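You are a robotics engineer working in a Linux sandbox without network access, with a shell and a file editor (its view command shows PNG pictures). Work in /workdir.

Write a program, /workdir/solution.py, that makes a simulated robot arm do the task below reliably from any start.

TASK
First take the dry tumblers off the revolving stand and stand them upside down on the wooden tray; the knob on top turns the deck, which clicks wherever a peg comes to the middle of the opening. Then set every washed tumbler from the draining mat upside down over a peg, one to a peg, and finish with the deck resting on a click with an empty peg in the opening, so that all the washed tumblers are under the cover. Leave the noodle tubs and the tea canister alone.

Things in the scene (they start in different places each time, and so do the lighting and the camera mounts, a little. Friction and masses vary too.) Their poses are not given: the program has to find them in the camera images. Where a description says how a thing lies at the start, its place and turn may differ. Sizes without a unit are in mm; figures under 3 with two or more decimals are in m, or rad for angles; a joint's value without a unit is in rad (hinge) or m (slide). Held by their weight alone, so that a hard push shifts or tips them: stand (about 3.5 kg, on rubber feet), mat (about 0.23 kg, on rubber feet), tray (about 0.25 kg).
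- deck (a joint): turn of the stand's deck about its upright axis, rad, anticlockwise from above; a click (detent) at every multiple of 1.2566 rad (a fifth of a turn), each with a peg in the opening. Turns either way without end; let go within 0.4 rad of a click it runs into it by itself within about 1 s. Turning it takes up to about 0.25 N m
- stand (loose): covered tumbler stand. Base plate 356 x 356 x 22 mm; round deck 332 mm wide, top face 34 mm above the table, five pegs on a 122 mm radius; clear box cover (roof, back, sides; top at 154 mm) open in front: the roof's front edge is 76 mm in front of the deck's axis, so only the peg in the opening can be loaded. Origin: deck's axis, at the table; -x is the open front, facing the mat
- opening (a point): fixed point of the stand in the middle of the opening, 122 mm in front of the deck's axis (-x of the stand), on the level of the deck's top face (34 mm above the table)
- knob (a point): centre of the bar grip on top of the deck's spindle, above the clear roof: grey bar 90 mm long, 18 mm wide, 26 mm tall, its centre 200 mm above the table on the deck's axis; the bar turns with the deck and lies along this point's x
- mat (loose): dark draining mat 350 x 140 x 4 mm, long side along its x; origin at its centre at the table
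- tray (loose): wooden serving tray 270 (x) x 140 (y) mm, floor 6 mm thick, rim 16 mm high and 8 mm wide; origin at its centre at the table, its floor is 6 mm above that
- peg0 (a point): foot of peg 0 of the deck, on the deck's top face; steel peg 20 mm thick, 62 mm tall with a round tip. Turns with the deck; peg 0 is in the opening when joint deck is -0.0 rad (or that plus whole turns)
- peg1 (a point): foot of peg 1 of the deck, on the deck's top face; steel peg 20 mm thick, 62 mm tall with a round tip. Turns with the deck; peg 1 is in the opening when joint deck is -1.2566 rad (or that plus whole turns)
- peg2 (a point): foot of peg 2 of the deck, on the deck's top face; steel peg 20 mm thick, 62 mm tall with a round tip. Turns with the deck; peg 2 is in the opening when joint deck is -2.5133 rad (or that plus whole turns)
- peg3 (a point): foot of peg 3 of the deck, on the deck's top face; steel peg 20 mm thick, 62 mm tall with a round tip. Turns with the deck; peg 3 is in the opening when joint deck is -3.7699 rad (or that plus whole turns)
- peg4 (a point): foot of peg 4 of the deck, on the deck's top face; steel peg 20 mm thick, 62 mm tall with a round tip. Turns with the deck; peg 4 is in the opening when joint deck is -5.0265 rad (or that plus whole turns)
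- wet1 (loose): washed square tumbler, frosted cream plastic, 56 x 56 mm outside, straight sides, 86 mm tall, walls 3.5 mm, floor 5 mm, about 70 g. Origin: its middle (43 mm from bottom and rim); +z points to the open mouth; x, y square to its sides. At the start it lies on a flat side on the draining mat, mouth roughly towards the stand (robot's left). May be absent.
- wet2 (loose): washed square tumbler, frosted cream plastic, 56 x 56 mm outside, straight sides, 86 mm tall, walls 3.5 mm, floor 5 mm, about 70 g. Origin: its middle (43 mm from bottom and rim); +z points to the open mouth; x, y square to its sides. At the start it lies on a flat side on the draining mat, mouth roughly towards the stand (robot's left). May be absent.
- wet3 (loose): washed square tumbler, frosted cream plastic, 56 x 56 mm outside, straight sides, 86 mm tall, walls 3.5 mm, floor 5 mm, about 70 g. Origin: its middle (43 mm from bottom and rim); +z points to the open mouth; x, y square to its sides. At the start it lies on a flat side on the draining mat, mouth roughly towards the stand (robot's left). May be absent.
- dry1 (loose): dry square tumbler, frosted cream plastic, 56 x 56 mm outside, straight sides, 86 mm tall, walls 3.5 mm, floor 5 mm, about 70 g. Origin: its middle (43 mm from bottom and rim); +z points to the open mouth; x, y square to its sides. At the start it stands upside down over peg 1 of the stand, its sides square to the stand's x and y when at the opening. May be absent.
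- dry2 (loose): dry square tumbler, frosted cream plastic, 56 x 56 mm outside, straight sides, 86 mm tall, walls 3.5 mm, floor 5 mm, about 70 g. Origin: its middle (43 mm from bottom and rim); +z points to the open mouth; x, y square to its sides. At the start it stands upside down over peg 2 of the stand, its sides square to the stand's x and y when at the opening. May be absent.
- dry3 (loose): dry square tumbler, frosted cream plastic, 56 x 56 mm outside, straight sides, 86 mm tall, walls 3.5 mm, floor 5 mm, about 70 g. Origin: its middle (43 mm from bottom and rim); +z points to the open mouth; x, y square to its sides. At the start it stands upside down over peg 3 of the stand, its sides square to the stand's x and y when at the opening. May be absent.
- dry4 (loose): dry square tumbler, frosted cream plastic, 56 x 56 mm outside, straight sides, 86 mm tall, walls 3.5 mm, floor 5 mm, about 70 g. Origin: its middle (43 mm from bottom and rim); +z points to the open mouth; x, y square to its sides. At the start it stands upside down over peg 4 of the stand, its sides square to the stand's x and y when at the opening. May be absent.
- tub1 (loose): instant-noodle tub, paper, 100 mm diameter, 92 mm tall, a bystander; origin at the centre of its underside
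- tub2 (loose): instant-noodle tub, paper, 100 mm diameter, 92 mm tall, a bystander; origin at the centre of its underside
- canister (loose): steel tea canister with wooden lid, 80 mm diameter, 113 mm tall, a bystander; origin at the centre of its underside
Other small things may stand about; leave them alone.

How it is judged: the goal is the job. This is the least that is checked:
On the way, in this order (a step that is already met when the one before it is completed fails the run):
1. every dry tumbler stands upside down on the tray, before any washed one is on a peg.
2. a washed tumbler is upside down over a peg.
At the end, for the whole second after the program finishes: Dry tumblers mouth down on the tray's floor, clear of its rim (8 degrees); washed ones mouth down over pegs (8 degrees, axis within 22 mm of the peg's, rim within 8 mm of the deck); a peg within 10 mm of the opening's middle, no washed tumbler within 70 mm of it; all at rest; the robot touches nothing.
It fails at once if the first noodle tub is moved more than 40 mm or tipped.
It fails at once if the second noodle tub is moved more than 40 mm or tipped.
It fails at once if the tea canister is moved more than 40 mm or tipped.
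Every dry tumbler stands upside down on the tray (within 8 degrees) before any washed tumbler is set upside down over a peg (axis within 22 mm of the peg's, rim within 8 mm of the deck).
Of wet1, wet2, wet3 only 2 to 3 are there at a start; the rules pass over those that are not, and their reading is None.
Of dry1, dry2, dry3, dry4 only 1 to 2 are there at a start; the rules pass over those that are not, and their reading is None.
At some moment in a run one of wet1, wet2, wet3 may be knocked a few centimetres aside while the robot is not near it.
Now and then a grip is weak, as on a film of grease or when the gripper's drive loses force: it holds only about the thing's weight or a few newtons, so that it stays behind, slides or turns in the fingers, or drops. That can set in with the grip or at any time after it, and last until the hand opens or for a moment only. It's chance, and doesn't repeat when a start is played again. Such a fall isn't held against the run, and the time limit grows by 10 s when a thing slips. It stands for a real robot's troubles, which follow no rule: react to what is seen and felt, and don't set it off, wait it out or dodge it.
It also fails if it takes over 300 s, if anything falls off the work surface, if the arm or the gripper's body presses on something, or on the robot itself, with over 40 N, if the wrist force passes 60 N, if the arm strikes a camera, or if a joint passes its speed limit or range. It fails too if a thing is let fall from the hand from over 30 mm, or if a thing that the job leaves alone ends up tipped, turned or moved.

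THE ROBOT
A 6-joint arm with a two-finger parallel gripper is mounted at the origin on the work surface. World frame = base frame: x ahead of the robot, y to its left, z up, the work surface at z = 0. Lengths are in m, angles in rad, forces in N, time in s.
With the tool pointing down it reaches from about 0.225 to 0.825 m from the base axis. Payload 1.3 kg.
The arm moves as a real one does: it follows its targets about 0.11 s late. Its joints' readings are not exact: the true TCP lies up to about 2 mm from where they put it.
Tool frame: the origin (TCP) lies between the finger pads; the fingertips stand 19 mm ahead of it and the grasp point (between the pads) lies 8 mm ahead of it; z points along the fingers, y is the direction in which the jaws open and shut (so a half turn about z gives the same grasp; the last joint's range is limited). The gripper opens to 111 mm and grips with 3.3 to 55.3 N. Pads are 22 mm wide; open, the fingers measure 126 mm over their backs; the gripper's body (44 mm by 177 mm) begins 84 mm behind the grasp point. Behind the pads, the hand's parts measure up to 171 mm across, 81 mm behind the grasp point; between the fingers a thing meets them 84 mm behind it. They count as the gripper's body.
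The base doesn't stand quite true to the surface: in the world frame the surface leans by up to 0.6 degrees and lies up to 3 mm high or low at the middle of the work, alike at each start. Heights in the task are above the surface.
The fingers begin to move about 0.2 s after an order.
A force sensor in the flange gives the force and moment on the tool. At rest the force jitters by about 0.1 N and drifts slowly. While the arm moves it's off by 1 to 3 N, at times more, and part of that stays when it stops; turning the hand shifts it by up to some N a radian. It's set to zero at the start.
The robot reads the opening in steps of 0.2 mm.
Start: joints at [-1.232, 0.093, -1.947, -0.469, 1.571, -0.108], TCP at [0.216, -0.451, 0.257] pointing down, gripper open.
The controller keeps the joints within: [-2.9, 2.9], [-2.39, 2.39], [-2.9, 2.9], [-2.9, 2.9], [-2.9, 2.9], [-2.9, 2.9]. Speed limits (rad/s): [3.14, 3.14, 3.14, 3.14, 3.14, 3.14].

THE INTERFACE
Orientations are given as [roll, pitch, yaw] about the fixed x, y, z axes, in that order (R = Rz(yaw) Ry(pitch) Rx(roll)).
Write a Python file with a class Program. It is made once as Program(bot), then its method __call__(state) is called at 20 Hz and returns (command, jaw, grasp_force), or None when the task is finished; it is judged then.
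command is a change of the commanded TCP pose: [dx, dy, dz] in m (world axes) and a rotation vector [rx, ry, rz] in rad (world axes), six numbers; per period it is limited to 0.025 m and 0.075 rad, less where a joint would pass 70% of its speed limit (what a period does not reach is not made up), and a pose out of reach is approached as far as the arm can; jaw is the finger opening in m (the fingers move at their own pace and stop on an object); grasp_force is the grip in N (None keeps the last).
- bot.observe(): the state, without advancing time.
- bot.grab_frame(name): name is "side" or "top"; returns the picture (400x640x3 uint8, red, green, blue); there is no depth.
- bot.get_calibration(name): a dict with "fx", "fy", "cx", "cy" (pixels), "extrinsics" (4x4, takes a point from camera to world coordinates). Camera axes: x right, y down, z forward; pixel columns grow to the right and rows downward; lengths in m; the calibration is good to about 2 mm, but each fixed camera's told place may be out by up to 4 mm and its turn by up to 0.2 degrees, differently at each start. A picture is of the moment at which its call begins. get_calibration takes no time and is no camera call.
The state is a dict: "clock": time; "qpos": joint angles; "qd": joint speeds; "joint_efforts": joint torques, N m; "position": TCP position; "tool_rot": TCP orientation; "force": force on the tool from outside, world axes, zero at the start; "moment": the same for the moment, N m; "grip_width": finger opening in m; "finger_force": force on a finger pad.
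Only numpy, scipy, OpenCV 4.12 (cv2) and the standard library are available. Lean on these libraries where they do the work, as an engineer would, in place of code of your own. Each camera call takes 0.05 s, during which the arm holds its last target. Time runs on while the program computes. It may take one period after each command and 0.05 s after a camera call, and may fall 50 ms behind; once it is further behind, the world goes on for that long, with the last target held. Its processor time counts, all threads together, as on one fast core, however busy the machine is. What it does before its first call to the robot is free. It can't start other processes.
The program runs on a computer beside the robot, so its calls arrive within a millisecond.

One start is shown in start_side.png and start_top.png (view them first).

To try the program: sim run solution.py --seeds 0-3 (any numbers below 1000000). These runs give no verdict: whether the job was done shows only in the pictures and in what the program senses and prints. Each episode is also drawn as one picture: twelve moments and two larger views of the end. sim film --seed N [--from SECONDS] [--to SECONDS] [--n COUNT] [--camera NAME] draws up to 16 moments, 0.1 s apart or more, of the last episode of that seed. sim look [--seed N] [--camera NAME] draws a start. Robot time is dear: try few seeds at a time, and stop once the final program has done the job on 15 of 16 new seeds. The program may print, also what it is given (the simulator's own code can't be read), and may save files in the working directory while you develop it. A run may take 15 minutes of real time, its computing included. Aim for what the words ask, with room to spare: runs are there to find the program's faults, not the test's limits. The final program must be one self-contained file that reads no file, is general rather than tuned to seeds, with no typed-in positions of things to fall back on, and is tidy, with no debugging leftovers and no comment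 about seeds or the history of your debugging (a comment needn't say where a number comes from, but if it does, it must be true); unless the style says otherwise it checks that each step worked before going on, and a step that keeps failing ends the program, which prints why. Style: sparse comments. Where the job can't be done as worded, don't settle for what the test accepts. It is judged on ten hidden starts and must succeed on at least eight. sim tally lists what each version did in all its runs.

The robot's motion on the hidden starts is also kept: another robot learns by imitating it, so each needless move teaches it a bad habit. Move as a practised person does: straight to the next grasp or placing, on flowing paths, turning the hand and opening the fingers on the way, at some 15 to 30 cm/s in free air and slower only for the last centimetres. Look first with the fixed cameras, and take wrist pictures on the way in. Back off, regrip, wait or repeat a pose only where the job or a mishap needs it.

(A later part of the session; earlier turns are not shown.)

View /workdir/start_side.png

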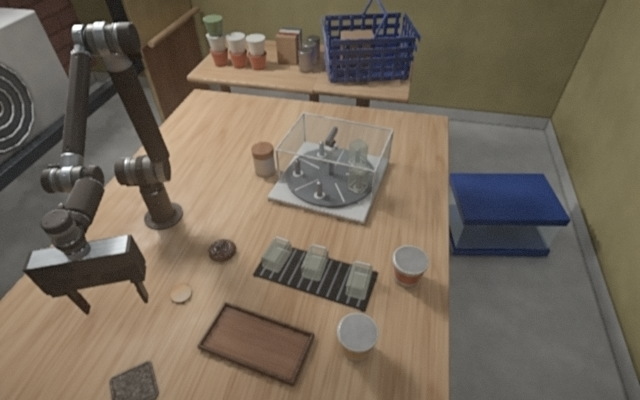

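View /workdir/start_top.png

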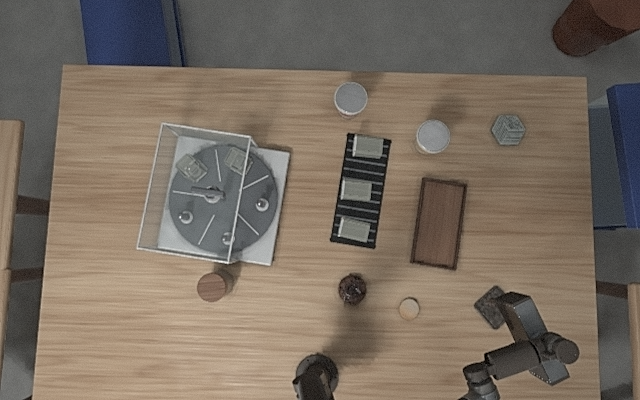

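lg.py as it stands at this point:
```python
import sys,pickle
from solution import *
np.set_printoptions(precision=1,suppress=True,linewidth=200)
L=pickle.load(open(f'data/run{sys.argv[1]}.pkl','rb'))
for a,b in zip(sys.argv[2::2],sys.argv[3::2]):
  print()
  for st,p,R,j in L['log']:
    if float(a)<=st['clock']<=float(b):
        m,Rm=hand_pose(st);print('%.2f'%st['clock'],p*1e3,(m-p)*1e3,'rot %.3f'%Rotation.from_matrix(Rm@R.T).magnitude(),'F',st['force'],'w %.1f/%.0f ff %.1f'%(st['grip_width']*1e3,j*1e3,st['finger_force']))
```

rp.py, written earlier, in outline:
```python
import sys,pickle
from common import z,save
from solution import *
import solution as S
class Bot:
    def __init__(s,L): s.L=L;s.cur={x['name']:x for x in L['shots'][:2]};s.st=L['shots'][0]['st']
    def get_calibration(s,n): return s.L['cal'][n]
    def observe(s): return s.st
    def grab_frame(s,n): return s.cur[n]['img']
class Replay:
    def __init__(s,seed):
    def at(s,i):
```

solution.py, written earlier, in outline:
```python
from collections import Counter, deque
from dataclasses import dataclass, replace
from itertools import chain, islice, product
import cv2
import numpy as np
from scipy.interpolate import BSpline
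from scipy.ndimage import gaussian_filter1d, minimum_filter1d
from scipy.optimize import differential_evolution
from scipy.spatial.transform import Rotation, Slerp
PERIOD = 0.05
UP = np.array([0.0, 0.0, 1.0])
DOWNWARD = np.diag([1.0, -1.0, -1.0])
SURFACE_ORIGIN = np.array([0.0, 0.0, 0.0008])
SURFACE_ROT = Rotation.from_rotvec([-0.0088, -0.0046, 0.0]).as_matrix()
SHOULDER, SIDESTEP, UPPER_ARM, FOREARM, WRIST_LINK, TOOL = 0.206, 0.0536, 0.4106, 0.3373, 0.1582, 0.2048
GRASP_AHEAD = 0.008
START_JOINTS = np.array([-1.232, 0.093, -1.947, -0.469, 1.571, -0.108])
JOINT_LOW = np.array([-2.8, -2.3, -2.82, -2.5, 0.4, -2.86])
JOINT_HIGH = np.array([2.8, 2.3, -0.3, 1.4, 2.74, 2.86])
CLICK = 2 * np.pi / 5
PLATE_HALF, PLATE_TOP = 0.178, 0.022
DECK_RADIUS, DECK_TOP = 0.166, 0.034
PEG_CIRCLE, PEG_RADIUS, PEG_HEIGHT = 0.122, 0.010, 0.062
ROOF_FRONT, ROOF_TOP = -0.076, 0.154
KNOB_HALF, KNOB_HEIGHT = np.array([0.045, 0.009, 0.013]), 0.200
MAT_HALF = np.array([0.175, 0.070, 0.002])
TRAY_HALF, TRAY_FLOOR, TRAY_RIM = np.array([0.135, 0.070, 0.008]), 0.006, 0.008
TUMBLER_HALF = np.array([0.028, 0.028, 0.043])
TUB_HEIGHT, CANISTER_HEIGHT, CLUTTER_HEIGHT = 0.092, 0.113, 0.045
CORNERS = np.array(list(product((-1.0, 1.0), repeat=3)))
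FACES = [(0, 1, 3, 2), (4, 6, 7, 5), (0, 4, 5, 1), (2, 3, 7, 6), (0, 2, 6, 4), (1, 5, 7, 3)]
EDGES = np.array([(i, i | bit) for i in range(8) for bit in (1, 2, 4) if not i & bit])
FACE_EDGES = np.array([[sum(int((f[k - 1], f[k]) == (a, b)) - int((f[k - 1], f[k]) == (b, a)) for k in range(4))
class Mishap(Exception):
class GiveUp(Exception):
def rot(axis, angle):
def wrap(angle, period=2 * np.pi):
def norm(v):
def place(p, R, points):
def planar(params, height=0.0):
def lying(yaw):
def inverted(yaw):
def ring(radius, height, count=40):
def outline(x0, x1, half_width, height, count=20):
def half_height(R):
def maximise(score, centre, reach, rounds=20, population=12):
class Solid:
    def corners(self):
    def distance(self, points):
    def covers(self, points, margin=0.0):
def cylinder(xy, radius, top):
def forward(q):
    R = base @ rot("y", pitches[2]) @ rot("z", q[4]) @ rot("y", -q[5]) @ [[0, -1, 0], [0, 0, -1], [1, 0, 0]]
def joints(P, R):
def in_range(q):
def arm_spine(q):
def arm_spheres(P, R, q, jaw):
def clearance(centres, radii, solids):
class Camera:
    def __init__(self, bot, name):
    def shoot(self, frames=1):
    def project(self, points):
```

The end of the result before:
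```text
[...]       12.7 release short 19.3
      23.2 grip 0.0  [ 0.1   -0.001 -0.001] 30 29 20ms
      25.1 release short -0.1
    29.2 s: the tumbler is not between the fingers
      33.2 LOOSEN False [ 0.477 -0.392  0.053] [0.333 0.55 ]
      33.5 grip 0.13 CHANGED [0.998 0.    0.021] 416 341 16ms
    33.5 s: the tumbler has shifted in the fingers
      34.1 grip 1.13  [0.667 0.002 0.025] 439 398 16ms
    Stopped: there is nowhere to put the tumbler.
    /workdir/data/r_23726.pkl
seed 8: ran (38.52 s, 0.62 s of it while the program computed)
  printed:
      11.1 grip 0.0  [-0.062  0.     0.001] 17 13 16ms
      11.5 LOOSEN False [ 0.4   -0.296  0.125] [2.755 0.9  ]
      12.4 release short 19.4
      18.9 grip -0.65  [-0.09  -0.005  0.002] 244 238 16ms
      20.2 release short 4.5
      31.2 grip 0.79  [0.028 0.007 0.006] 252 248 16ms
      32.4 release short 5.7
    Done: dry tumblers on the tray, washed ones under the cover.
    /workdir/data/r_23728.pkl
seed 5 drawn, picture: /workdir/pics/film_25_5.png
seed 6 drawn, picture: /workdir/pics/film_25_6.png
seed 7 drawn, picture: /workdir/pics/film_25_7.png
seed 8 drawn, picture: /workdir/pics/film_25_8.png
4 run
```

```bash
cd /workdir; sim film --seed 7 --from 11.6 --to 34 --n 16; python3 lg.py 7 11.6 13.2 | cut -c1-130|awk 'NR%2';  python3 lg.py 5 9.9 11.3 | cut -c1-130|awk 'NR%2'; python3 - <<'E'
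from rp import *
r=Replay(7)
for i in range(2,len(r.shots)-1,2):
    r.at(i);print(round(r.t,1),[(t.p,t.R[:,2],np.array(r.sc.presence(t)),round(r.sc.mouth_evidence(t))) for t in r.sc.tumblers if not t.washed][:1])
E
```

View /workdir/pics/film_25_7.png

View /workdir/pics/film_25_6.png

```text
picture: /workdir/pics/part_2_7.png

11.68 [ 500.  -255.3  127. ] [ 0.7 46.1  6.6] rot 0.102 F [-1.9  2.1 -0.4] w 56.0/0 ff 20.0
11.78 [ 499.2 -283.4  122.5] [-0.3 42.7  7.7] rot 0.068 F [-3.1  0.8 -2.2] w 56.0/0 ff 20.0
11.88 [ 498.5 -311.4  116.6] [-1.8 38.9  9.8] rot 0.036 F [-3.1  2.  -1.2] w 56.0/0 ff 20.0
11.97 [ 497.9 -337.3  108.5] [-2.  35.4 13.5] rot 0.012 F [-1.6  2.3  0.3] w 58.2/0 ff 0.0
12.07 [ 497.4 -354.4   98.5] [-1.4 27.  16.5] rot 0.011 F [-1.8  1.7 -0.4] w 58.4/0 ff 0.0
12.18 [ 497.3 -361.6   87.5] [-4.1 12.1 17.7] rot 0.017 F [-2.6  1.3 -0.1] w 58.6/0 ff 0.0
12.28 [ 497.2 -362.3   78.2] [-4.5  0.8 16.4] rot 0.017 F [-2.1  0.3  0.1] w 58.6/0 ff 0.0
12.38 [ 497.2 -362.3   71.6] [-3.2 -1.6 12.1] rot 0.011 F [-2.6  1.6 -0.2] w 58.6/0 ff 0.0
12.47 [ 497.2 -362.3   66.9] [ 0.  -1.5  9.8] rot 0.007 F [-2.6  0.8  0.4] w 58.6/0 ff 0.0
12.57 [ 497.2 -362.3   63.6] [ 2.  -2.5  9.1] rot 0.014 F [-2.6  1.5  1.4] w 58.6/0 ff 0.5
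12.68 [ 500.  -366.2   72.3] [ 0.4 -0.8 -0.4] rot 0.021 F [-2.4  3.   8.6] w 58.6/76 ff 4.3
12.78 [ 500.  -366.2   72.3] [ 0.5 -0.8 -0.2] rot 0.015 F [-3.2  2.6  6.3] w 58.6/76 ff 3.1
12.88 [ 500.  -366.2   72.3] [ 0.4 -1.6 -0.1] rot 0.013 F [-1.9  0.7  4.3] w 55.1/76 ff 2.2
12.97 [ 500.  -366.2   73.7] [ 1.8  0.4 -1.3] rot 0.009 F [-3.7  4.1  7.3] w 64.8/76 ff 3.6
13.07 [ 500.  -366.2   81.2] [ 2.9  2.8 -9.2] rot 0.010 F [-2.8  2.9  6.7] w 74.5/76 ff 3.4
13.18 [ 500.  -366.2   97. ] [  1.7   3.6 -24.2] rot 0.016 F [-0.8  0.4  0.7] w 75.8/76 ff 0.5

9.97 [534.3  43.9 175.3] [ 7.6 42.9  3.5] rot 0.122 F [ 0.3 -4.7  1.5] w 56.0/0 ff 20.0
10.07 [530.2  16.  171. ] [ 6.7 44.9  4.6] rot 0.161 F [-1.  -5.  -0.7] w 56.0/0 ff 20.0
10.18 [526.1 -12.2 166.3] [ 7.4 44.1  6. ] rot 0.172 F [-1.2 -4.6  0.8] w 56.0/0 ff 20.0
10.28 [522.1 -40.4 161.6] [ 7.6 43.7  6.3] rot 0.174 F [-1.  -5.7 -1.3] w 57.6/0 ff 0.0
10.38 [518.  -68.6 156.8] [ 7.9 43.3  7. ] rot 0.174 F [-1.8 -4.6 -0.2] w 58.4/0 ff 0.0
10.47 [513.9 -96.8 152.1] [ 8.1 42.8  9.1] rot 0.173 F [-1.1 -3.8 -0.1] w 58.6/0 ff 0.0
10.57 [ 509.8 -125.   147.4] [ 8.8 42.3 11.9] rot 0.173 F [-1.5 -4.   0. ] w 58.6/0 ff 0.0
10.72 [ 505.7 -153.2  142.6] [ 7.4 35.6 11.7] rot 0.151 F [-1.1 -2.8  0.4] w 58.6/0 ff 0.0
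10.88 [ 505.7 -153.2  142.6] [-0.2  2.4  4.3] rot 0.022 F [-2.9 -3.8 -0.8] w 58.6/0 ff 0.0
10.97 [ 505.7 -153.2  142.6] [0.8 1.2 3.2] rot 0.010 F [-1.8 -2.7  0.7] w 48.7/0 ff 0.0
11.07 [ 505.7 -153.2  142.6] [1.8 3.8 2.2] rot 0.010 F [-0.7 -2.3  0.4] w 33.5/0 ff 0.0
4.6 [(array([0.645, 0.257, 0.077]), array([ 0.,  0., -1.]), array([0.659, 0.949]), 10)]
6.3 [(array([0.512, 0.208, 0.077]), array([ 0.,  0., -1.]), array([0.746, 0.739]), 10)]
11.4 [(array([ 0.502, -0.171,  0.134]), array([ 0.,  0., -1.]), array([0.262, 0.408]), 17)]
16.6 [(array([ 0.5  , -0.366,  0.049]), array([ 0.,  0., -1.]), array([0.485, 1.   ]), 12)]
18.3 [(array([ 0.5  , -0.366,  0.049]), array([ 0.,  0., -1.]), array([0.485, 1.   ]), 12)]
23.2 [(array([ 0.476, -0.388,  0.049]), array([ 0.,  0., -1.]), array([0.8, 1. ]), 22)]
27.2 [(array([ 0.476, -0.388,  0.049]), array([ 0.,  0., -1.]), array([0.778, 0.646]), 12)]
30.3 [(array([ 0.476, -0.388,  0.049]), array([ 0.,  0., -1.]), array([0.794, 0.915]), 6)]
31.8 [(array([ 0.477, -0.392,  0.049]), array([ 0.,  0., -1.]), array([0.78 , 0.647]), 12)]
33.5 [(array([ 0.477, -0.392,  0.058]), array([-0., -0., -1.]), array([0.87 , 0.412]), 24)]
34.1 [(array([ 0.477, -0.392,  0.058]), array([-0., -0., -1.]), array([0.814, 0.485]), 25)]
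```

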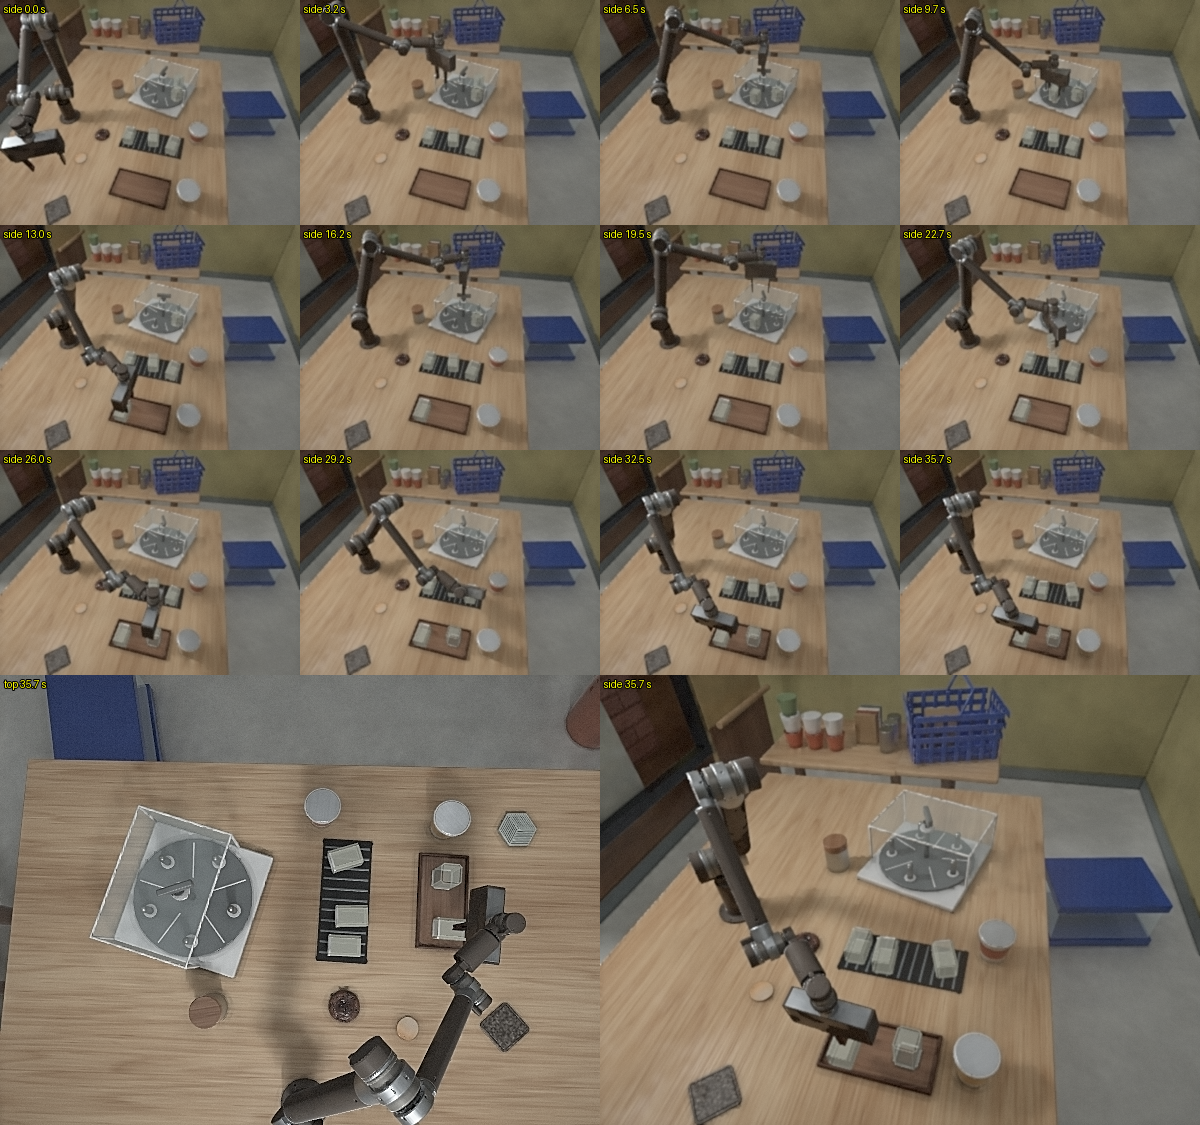

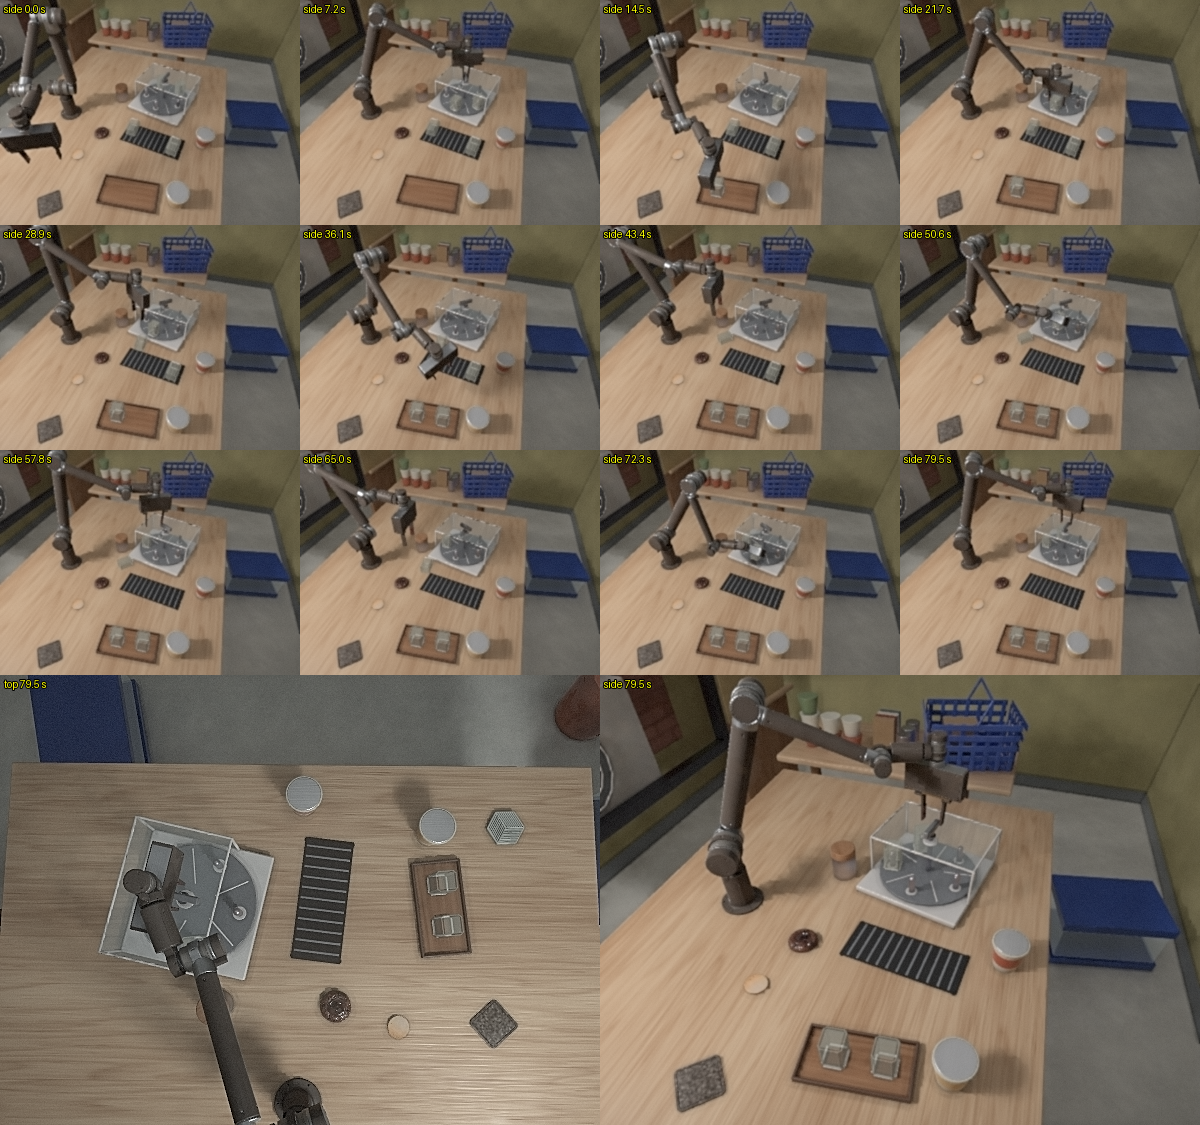

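```bash
cd /workdir; python3 lg.py 7 27.9 29.4 | cut -c1-130; python3 - <<'E'
from rp import *
import solution as S
for seed in (7,6,8,1,3,4,902):
  r=Replay(seed);print(seed)
  for i in range(2,len(r.shots)-1,2):
    r.at(i);out=[]
    if r.held: continue
    for t in r.sc.tumblers:
        if t.peg is not None: continue
        if r.sc.presence(t)[1]<.3: continue
        p=t.p; r.sc.refit(t,.02,.35)
        vs=[Silhouette(c,t.p,.02,r.sc.others(t)) for c in r.sc.cameras]
        a=sum(v.totals(t.p[None],t.R[None])[0] for v in vs)
        H=S.TUMBLER_HALF;S.TUMBLER_HALF=H+.004;m=sum(v.totals(t.p[None],t.R[None])[0] for v in vs);S.TUMBLER_HALF=H+.014;b=sum(v.totals(t.p[None],t.R[None])[0] for v in vs);S.TUMBLER_HALF=H
        out.append('%s in%.2f ring%.2f v%.2f d%.0f'%('W' if t.washed else 'D',a[0]/a[1],(b-m)[0]/(b-m)[1],a[1]/a[2],norm(t.p-p)*1e3))
    print('  %.1f'%r.t,' | '.join(out))
E
```

```text

27.91 [ 671.6 -122.3   46.3] [ 3.  -1.  21.4] rot 0.015 F [ 0.2 -3.4 -0.3] w 88.1/88 ff 0.0
27.96 [ 671.6 -122.3   42.3] [ 2.2 -2.  18.4] rot 0.013 F [-0.3 -4.9 -1.3] w 88.1/88 ff 0.0
28.01 [ 671.6 -122.3   38.8] [ 2.  -0.1 15.7] rot 0.009 F [ 0.1 -3.3 -0.7] w 88.1/88 ff 0.0
28.06 [ 671.6 -122.3   35.6] [ 1.9  2.  13.4] rot 0.009 F [-0.2 -2.7  0.1] w 88.1/88 ff 0.0
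28.11 [ 671.6 -122.3   33.4] [ 1.8  3.6 11. ] rot 0.009 F [-0.6 -2.4 -0.1] w 88.1/88 ff 0.0
28.16 [ 671.6 -122.3   32. ] [1.8 4.7 8.4] rot 0.010 F [-0.4 -3.  -0.6] w 88.1/88 ff 0.0
28.21 [ 671.6 -122.3   32. ] [1.7 5.4 4.9] rot 0.010 F [-0.1 -2.4 -0.1] w 88.1/0 ff 0.0
28.26 [ 671.6 -122.3   32. ] [1.4 5.8 2.3] rot 0.010 F [ 0.2 -2.  -0.6] w 88.1/0 ff 0.0
28.31 [ 671.6 -122.3   32. ] [1.2 5.6 0.9] rot 0.009 F [ 0.4 -2.2 -0.4] w 88.1/0 ff 0.0
28.36 [ 671.6 -122.3   32. ] [1.1 4.4 0.5] rot 0.007 F [ 0.4 -2.7 -0.2] w 88.1/0 ff 0.0
28.41 [ 671.6 -122.3   32. ] [1.1 3.  0.7] rot 0.005 F [-0.2 -2.7  0.1] w 88.1/0 ff 0.0
28.46 [ 671.6 -122.3   32. ] [0.9 1.6 0.6] rot 0.003 F [-0.7 -2.7 -0.4] w 84.6/0 ff 0.0
28.51 [ 671.6 -122.3   32. ] [0.6 0.1 0.5] rot 0.001 F [-0.  -2.5 -0.1] w 78.2/0 ff 0.0
28.56 [ 671.6 -122.3   32. ] [ 0.3 -1.4  0.4] rot 0.002 F [-0.2 -2.3 -0.4] w 70.7/0 ff 0.0
28.61 [ 671.6 -122.3   32. ] [ 0.  -2.9  0.5] rot 0.004 F [-0.  -1.7 -0.9] w 63.0/0 ff 0.0
28.66 [ 671.6 -122.3   33.3] [-0.3 -4.4 -1. ] rot 0.008 F [-0.7 -2.1 -0.7] w 56.0/0 ff 20.1
28.71 [ 671.6 -122.3   36. ] [-0.6 -5.4 -3.7] rot 0.010 F [-0.3 -2.8 -0.4] w 56.0/0 ff 20.0
28.76 [ 671.6 -122.3   41. ] [-0.6 -5.4 -8.6] rot 0.009 F [-0.2 -3.2 -0.1] w 56.0/0 ff 20.0
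28.81 [ 671.6 -122.3   48. ] [ -0.6  -5.1 -15.6] rot 0.009 F [ 0.7 -2.5 -0.3] w 56.0/0 ff 20.0
28.86 [ 671.4 -122.    56.1] [ -1.5  -5.  -23.6] rot 0.011 F [ 0.9 -3.  -0.9] w 56.0/0 ff 20.0
28.91 [ 670.5 -120.1   63.3] [ -2.7  -6.1 -29.2] rot 0.028 F [-0.5 -2.2 -3.1] w 56.0/0 ff 3.5
28.96 [ 668.7 -116.4   69.9] [ -0.9  -9.5 -29.2] rot 0.043 F [-0.5 -3.6 -1.5] w 56.0/0 ff 1.9
29.01 [ 666.2 -111.1   75.9] [  2.7 -14.3 -25.6] rot 0.061 F [-0.5 -4.2 -1.3] w 56.0/0 ff 1.8
29.06 [ 662.9 -104.3   81.4] [  6.6 -19.1 -21. ] rot 0.101 F [ 0.9 -3.7  0.7] w 56.0/0 ff 1.8
29.11 [659.1 -96.5  86.2] [  9.6 -22.9 -17.3] rot 0.134 F [ 1.  -3.1  0.7] w 56.0/0 ff 1.8
29.16 [655.4 -88.9  90.2] [ 10.5 -24.5 -14.9] rot 0.169 F [ 0.5 -3.9 -0.7] w 55.3/0 ff 1.5
29.21 [655.4 -88.9  90.2] [  7.3 -17.6  -9.4] rot 0.124 F [ 0.8 -2.7  0.2] w 40.6/88 ff 0.2
29.26 [655.4 -88.9  90.2] [  3.8 -10.1  -4.7] rot 0.072 F [-0.  -2.3  0.8] w 24.6/88 ff 0.1
29.31 [655.4 -88.9  90.2] [ 2.3 -3.4 -1.6] rot 0.030 F [-0.  -2.5  1.2] w 9.9/88 ff 1.2
29.36 [655.4 -88.9  90.2] [2.6 2.1 0.7] rot 0.019 F [ 0.3 -3.2  3.2] w 3.6/88 ff 10.7
7
  4.6 W in0.88 ring0.10 v1.00 d0 | W in0.90 ring0.09 v1.00 d0 | W in0.89 ring0.07 v1.00 d0
  6.3 W in0.88 ring0.10 v1.00 d0 | W in0.90 ring0.09 v1.00 d0 | W in0.89 ring0.06 v1.00 d0
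  16.6 W in0.88 ring0.10 v1.00 d0 | W in0.90 ring0.09 v1.00 d0 | W in0.89 ring0.07 v1.00 d0 | D in0.79 ring0.18 v1.00 d28
  18.3 W in0.88 ring0.10 v1.00 d0 | W in0.90 ring0.09 v1.00 d0 | W in0.89 ring0.07 v1.00 d0 | D in0.79 ring0.18 v1.00 d28
  27.2 W in0.92 ring0.12 v0.77 d1 | W in0.95 ring0.13 v0.47 d0 | W in0.90 ring0.07 v0.65 d0 | D in0.79 ring0.15 v0.65 d6 | D in0.82 ring0.02 v0.62 d4
  30.3 W in0.91 ring0.12 v0.78 d1 | W in0.93 ring0.11 v0.50 d0 | W in0.79 ring0.24 v0.52 d9 | D in0.79 ring0.12 v0.93 d4 | D in0.82 ring0.05 v0.96 d2
  31.8 W in0.95 ring0.16 v0.43 d1 | W in0.91 ring0.10 v0.81 d0 | W in0.89 ring0.08 v1.00 d3 | D in0.79 ring0.17 v0.65 d4 | D in0.80 ring0.04 v0.76 d1
6
  4.4 W in0.88 ring0.08 v1.00 d0 | W in0.89 ring0.10 v1.00 d1
  7.0 W in0.88 ring0.08 v1.00 d0 | W in0.89 ring0.10 v1.00 d1
  17.7 W in0.88 ring0.08 v1.00 d0 | W in0.89 ring0.10 v1.00 d0 | D in0.77 ring0.04 v1.00 d2
  19.4 W in0.87 ring0.08 v1.00 d0 | W in0.89 ring0.10 v1.00 d0 | D in0.77 ring0.04 v1.00 d2
  24.6 W in0.40 ring0.22 v0.61 d28 | W in0.89 ring0.10 v0.88 d1 | D in0.78 ring0.04 v1.00 d0 | D in0.07 ring0.03 v0.19 d27
  27.4 W in0.31 ring0.19 v1.00 d24 | W in0.89 ring0.10 v1.00 d0 | D in0.77 ring0.04 v1.00 d0
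  36.9 W in0.75 ring0.10 v0.53 d0 | W in0.90 ring0.10 v1.00 d0 | D in0.78 ring0.05 v1.00 d0 | D in0.79 ring0.05 v1.00 d2
  41.9 W in0.01 ring0.02 v0.48 d28 | W in0.90 ring0.11 v1.00 d0 | D in0.77 ring0.05 v1.00 d0 | D in0.79 ring0.06 v1.00 d2
  44.1 W in0.89 ring0.11 v1.00 d1 | D in0.78 ring0.05 v1.00 d0 | D in0.79 ring0.05 v1.00 d2
  46.4 W in0.89 ring0.11 v0.90 d0 | D in0.78 ring0.04 v1.00 d0 | D in0.80 ring0.04 v0.96 d1 | W in0.66 ring0.06 v0.76 d0
  54.8 D in0.78 ring0.05 v1.00 d0 | D in0.79 ring0.05 v1.00 d0 | W in0.63 ring0.05 v1.00 d0
  56.5 D in0.77 ring0.05 v1.00 d0 | D in0.79 ring0.06 v1.00 d0 | W in0.63 ring0.05 v1.00 d0
  58.6 D in0.78 ring0.05 v1.00 d0 | D in0.79 ring0.05 v1.00 d0 | W in0.63 ring0.05 v0.98 d0
  63.0 D in0.78 ring0.05 v1.00 d0 | D in0.79 ring0.05 v1.00 d0 | W in0.59 ring0.11 v0.49 d5
  65.2 D in0.78 ring0.05 v1.00 d0 | D in0.79 ring0.06 v1.00 d0
  67.0 D in0.78 ring0.05 v1.00 d0 | D in0.79 ring0.05 v1.00 d0 | W in0.67 ring0.07 v1.00 d0
  75.5 D in0.77 ring0.05 v1.00 d0 | D in0.79 ring0.05 v1.00 d0
  77.2 D in0.78 ring0.05 v1.00 d0 | D in0.79 ring0.06 v1.00 d0
  78.0 D in0.78 ring0.05 v1.00 d0 | D in0.79 ring0.05 v1.00 d0
8
  4.4 W in0.89 ring0.07 v1.00 d0 | W in0.89 ring0.07 v1.00 d0
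  6.1 W in0.88 ring0.08 v1.00 d0 | W in0.88 ring0.08 v1.00 d0
  14.5 W in0.89 ring0.07 v1.00 d0 | W in0.89 ring0.08 v0.74 d0 | D in0.77 ring0.11 v0.67 d23
  22.9 W in0.41 ring0.19 v1.00 d22 | D in0.78 ring0.21 v1.00 d17
  24.6 W in0.41 ring0.20 v1.00 d21 | D in0.78 ring0.21 v1.00 d17
  26.5 W in0.83 ring0.07 v0.60 d1 | D in0.78 ring0.21 v1.00 d0
  34.7 D in0.78 ring0.21 v1.00 d0
  36.4 D in0.78 ring0.21 v1.00 d0
  37.2 D in0.78 ring0.21 v1.00 d0
1
  4.4 W in0.90 ring0.09 v1.00 d0 | W in0.89 ring0.04 v1.00 d0
  6.1 W in0.89 ring0.09 v1.00 d0 | W in0.90 ring0.10 v1.00 d1
  16.3 W in0.90 ring0.09 v1.00 d0 | W in0.90 ring0.10 v1.00 d0 | D in0.80 ring0.05 v1.00 d2
  18.9 W in0.90 ring0.08 v1.00 d0 | W in0.90 ring0.09 v1.00 d0 | D in0.80 ring0.05 v1.00 d2
  28.6 W in0.90 ring0.09 v0.91 d0 | W in0.89 ring0.10 v1.00 d0 | D in0.79 ring0.01 v0.66 d3 | D in0.79 ring0.03 v0.81 d4
  36.8 W in0.90 ring0.08 v1.00 d0 | D in0.80 ring0.05 v1.00 d0 | D in0.80 ring0.05 v1.00 d2
  38.5 W in0.90 ring0.10 v1.00 d0 | D in0.80 ring0.04 v1.00 d0 | D in0.80 ring0.04 v1.00 d3
  40.6 W in0.89 ring0.07 v0.61 d1 | D in0.79 ring0.04 v0.92 d2 | D in0.80 ring0.05 v1.00 d0
  49.1 D in0.80 ring0.05 v1.00 d0 | D in0.80 ring0.05 v1.00 d0
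  50.8 D in0.80 ring0.05 v1.00 d0 | D in0.80 ring0.05 v1.00 d0
  51.6 D in0.80 ring0.05 v1.00 d0 | D in0.80 ring0.05 v1.00 d0
3
  4.4 W in0.90 ring0.07 v1.00 d0 | W in0.90 ring0.05 v1.00 d0 | W in0.92 ring0.10 v1.00 d0
  6.1 W in0.90 ring0.07 v1.00 d0 | W in0.90 ring0.05 v1.00 d0 | W in0.91 ring0.10 v1.00 d0
  15.1 W in0.90 ring0.06 v1.00 d0 | W in0.90 ring0.04 v1.00 d0 | W in0.95 ring0.11 v0.49 d1 | D in0.81 ring0.02 v0.75 d3
  23.4 W in0.90 ring0.07 v1.00 d0 | W in0.90 ring0.05 v1.00 d0 | D in0.81 ring0.04 v1.00 d3
  25.1 W in0.90 ring0.07 v1.00 d1 | W in0.90 ring0.06 v1.00 d0 | D in0.81 ring0.04 v1.00 d3
  27.0 W in0.87 ring0.06 v0.56 d1 | W in0.87 ring0.04 v0.72 d1 | D in0.81 ring0.04 v1.00 d0
  37.0 W in0.90 ring0.06 v1.00 d2 | D in0.81 ring0.03 v1.00 d0
  38.7 W in0.89 ring0.06 v1.00 d2 | D in0.81 ring0.04 v1.00 d0
  41.0 W in0.87 ring0.04 v0.60 d1 | D in0.81 ring0.04 v1.00 d0
  49.4 D in0.81 ring0.04 v1.00 d0
  51.1 D in0.81 ring0.04 v1.00 d0
  51.9 D in0.81 ring0.04 v1.00 d0
4
  4.3 W in0.90 ring0.08 v1.00 d0 | W in0.89 ring0.08 v1.00 d0
  6.0 W in0.89 ring0.08 v1.00 d0 | W in0.88 ring0.08 v1.00 d0
  15.2 W in0.91 ring0.07 v0.88 d0 | W in0.88 ring0.07 v1.00 d0 | D in0.78 ring0.03 v0.88 d3
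  23.8 W in0.88 ring0.08 v1.00 d0 | D in0.77 ring0.05 v1.00 d2
  25.5 W in0.88 ring0.08 v1.00 d0 | D in0.78 ring0.05 v1.00 d2
  28.6 W in0.89 ring0.05 v0.74 d1 | D in0.78 ring0.05 v1.00 d0
  36.5 D in0.78 ring0.05 v1.00 d0
  38.2 D in0.77 ring0.05 v1.00 d0
  39.0 D in0.78 ring0.05 v1.00 d0
902
  4.4 W in0.90 ring0.10 v1.00 d1 | W in0.91 ring0.10 v1.00 d0
  6.1 W in0.90 ring0.10 v1.00 d0 | W in0.91 ring0.10 v1.00 d0
  12.5 W in0.91 ring0.10 v0.98 d0 | W in0.91 ring0.12 v1.00 d0
  14.7 W in0.90 ring0.08 v1.00 d0 | W in0.90 ring0.13 v1.00 d0
  16.4 W in0.90 ring0.08 v0.90 d2 | W in0.91 ring0.07 v1.00 d1 | D in0.73 ring0.06 v1.00 d0
  23.1 W in0.93 ring0.12 v0.54 d2 | W in0.91 ring0.09 v1.00 d0 | D in0.76 ring0.04 v0.79 d3
  33.1 W in0.84 ring0.08 v0.82 d15 | W in0.91 ring0.07 v1.00 d0 | D in0.77 ring0.04 v1.00 d2
  33.5 W in0.84 ring0.08 v0.86 d0 | W in0.91 ring0.07 v1.00 d0 | D in0.77 ring0.04 v1.00 d2
  42.4 W in0.91 ring0.11 v1.00 d0 | D in0.77 ring0.04 v1.00 d3
  44.0 W in0.91 ring0.11 v1.00 d0 | D in0.77 ring0.04 v1.00 d0
  45.7 W in0.91 ring0.12 v1.00 d0 | D in0.77 ring0.04 v1.00 d0
  47.3 W in0.91 ring0.11 v1.00 d0 | D in0.77 ring0.04 v1.00 d0
```

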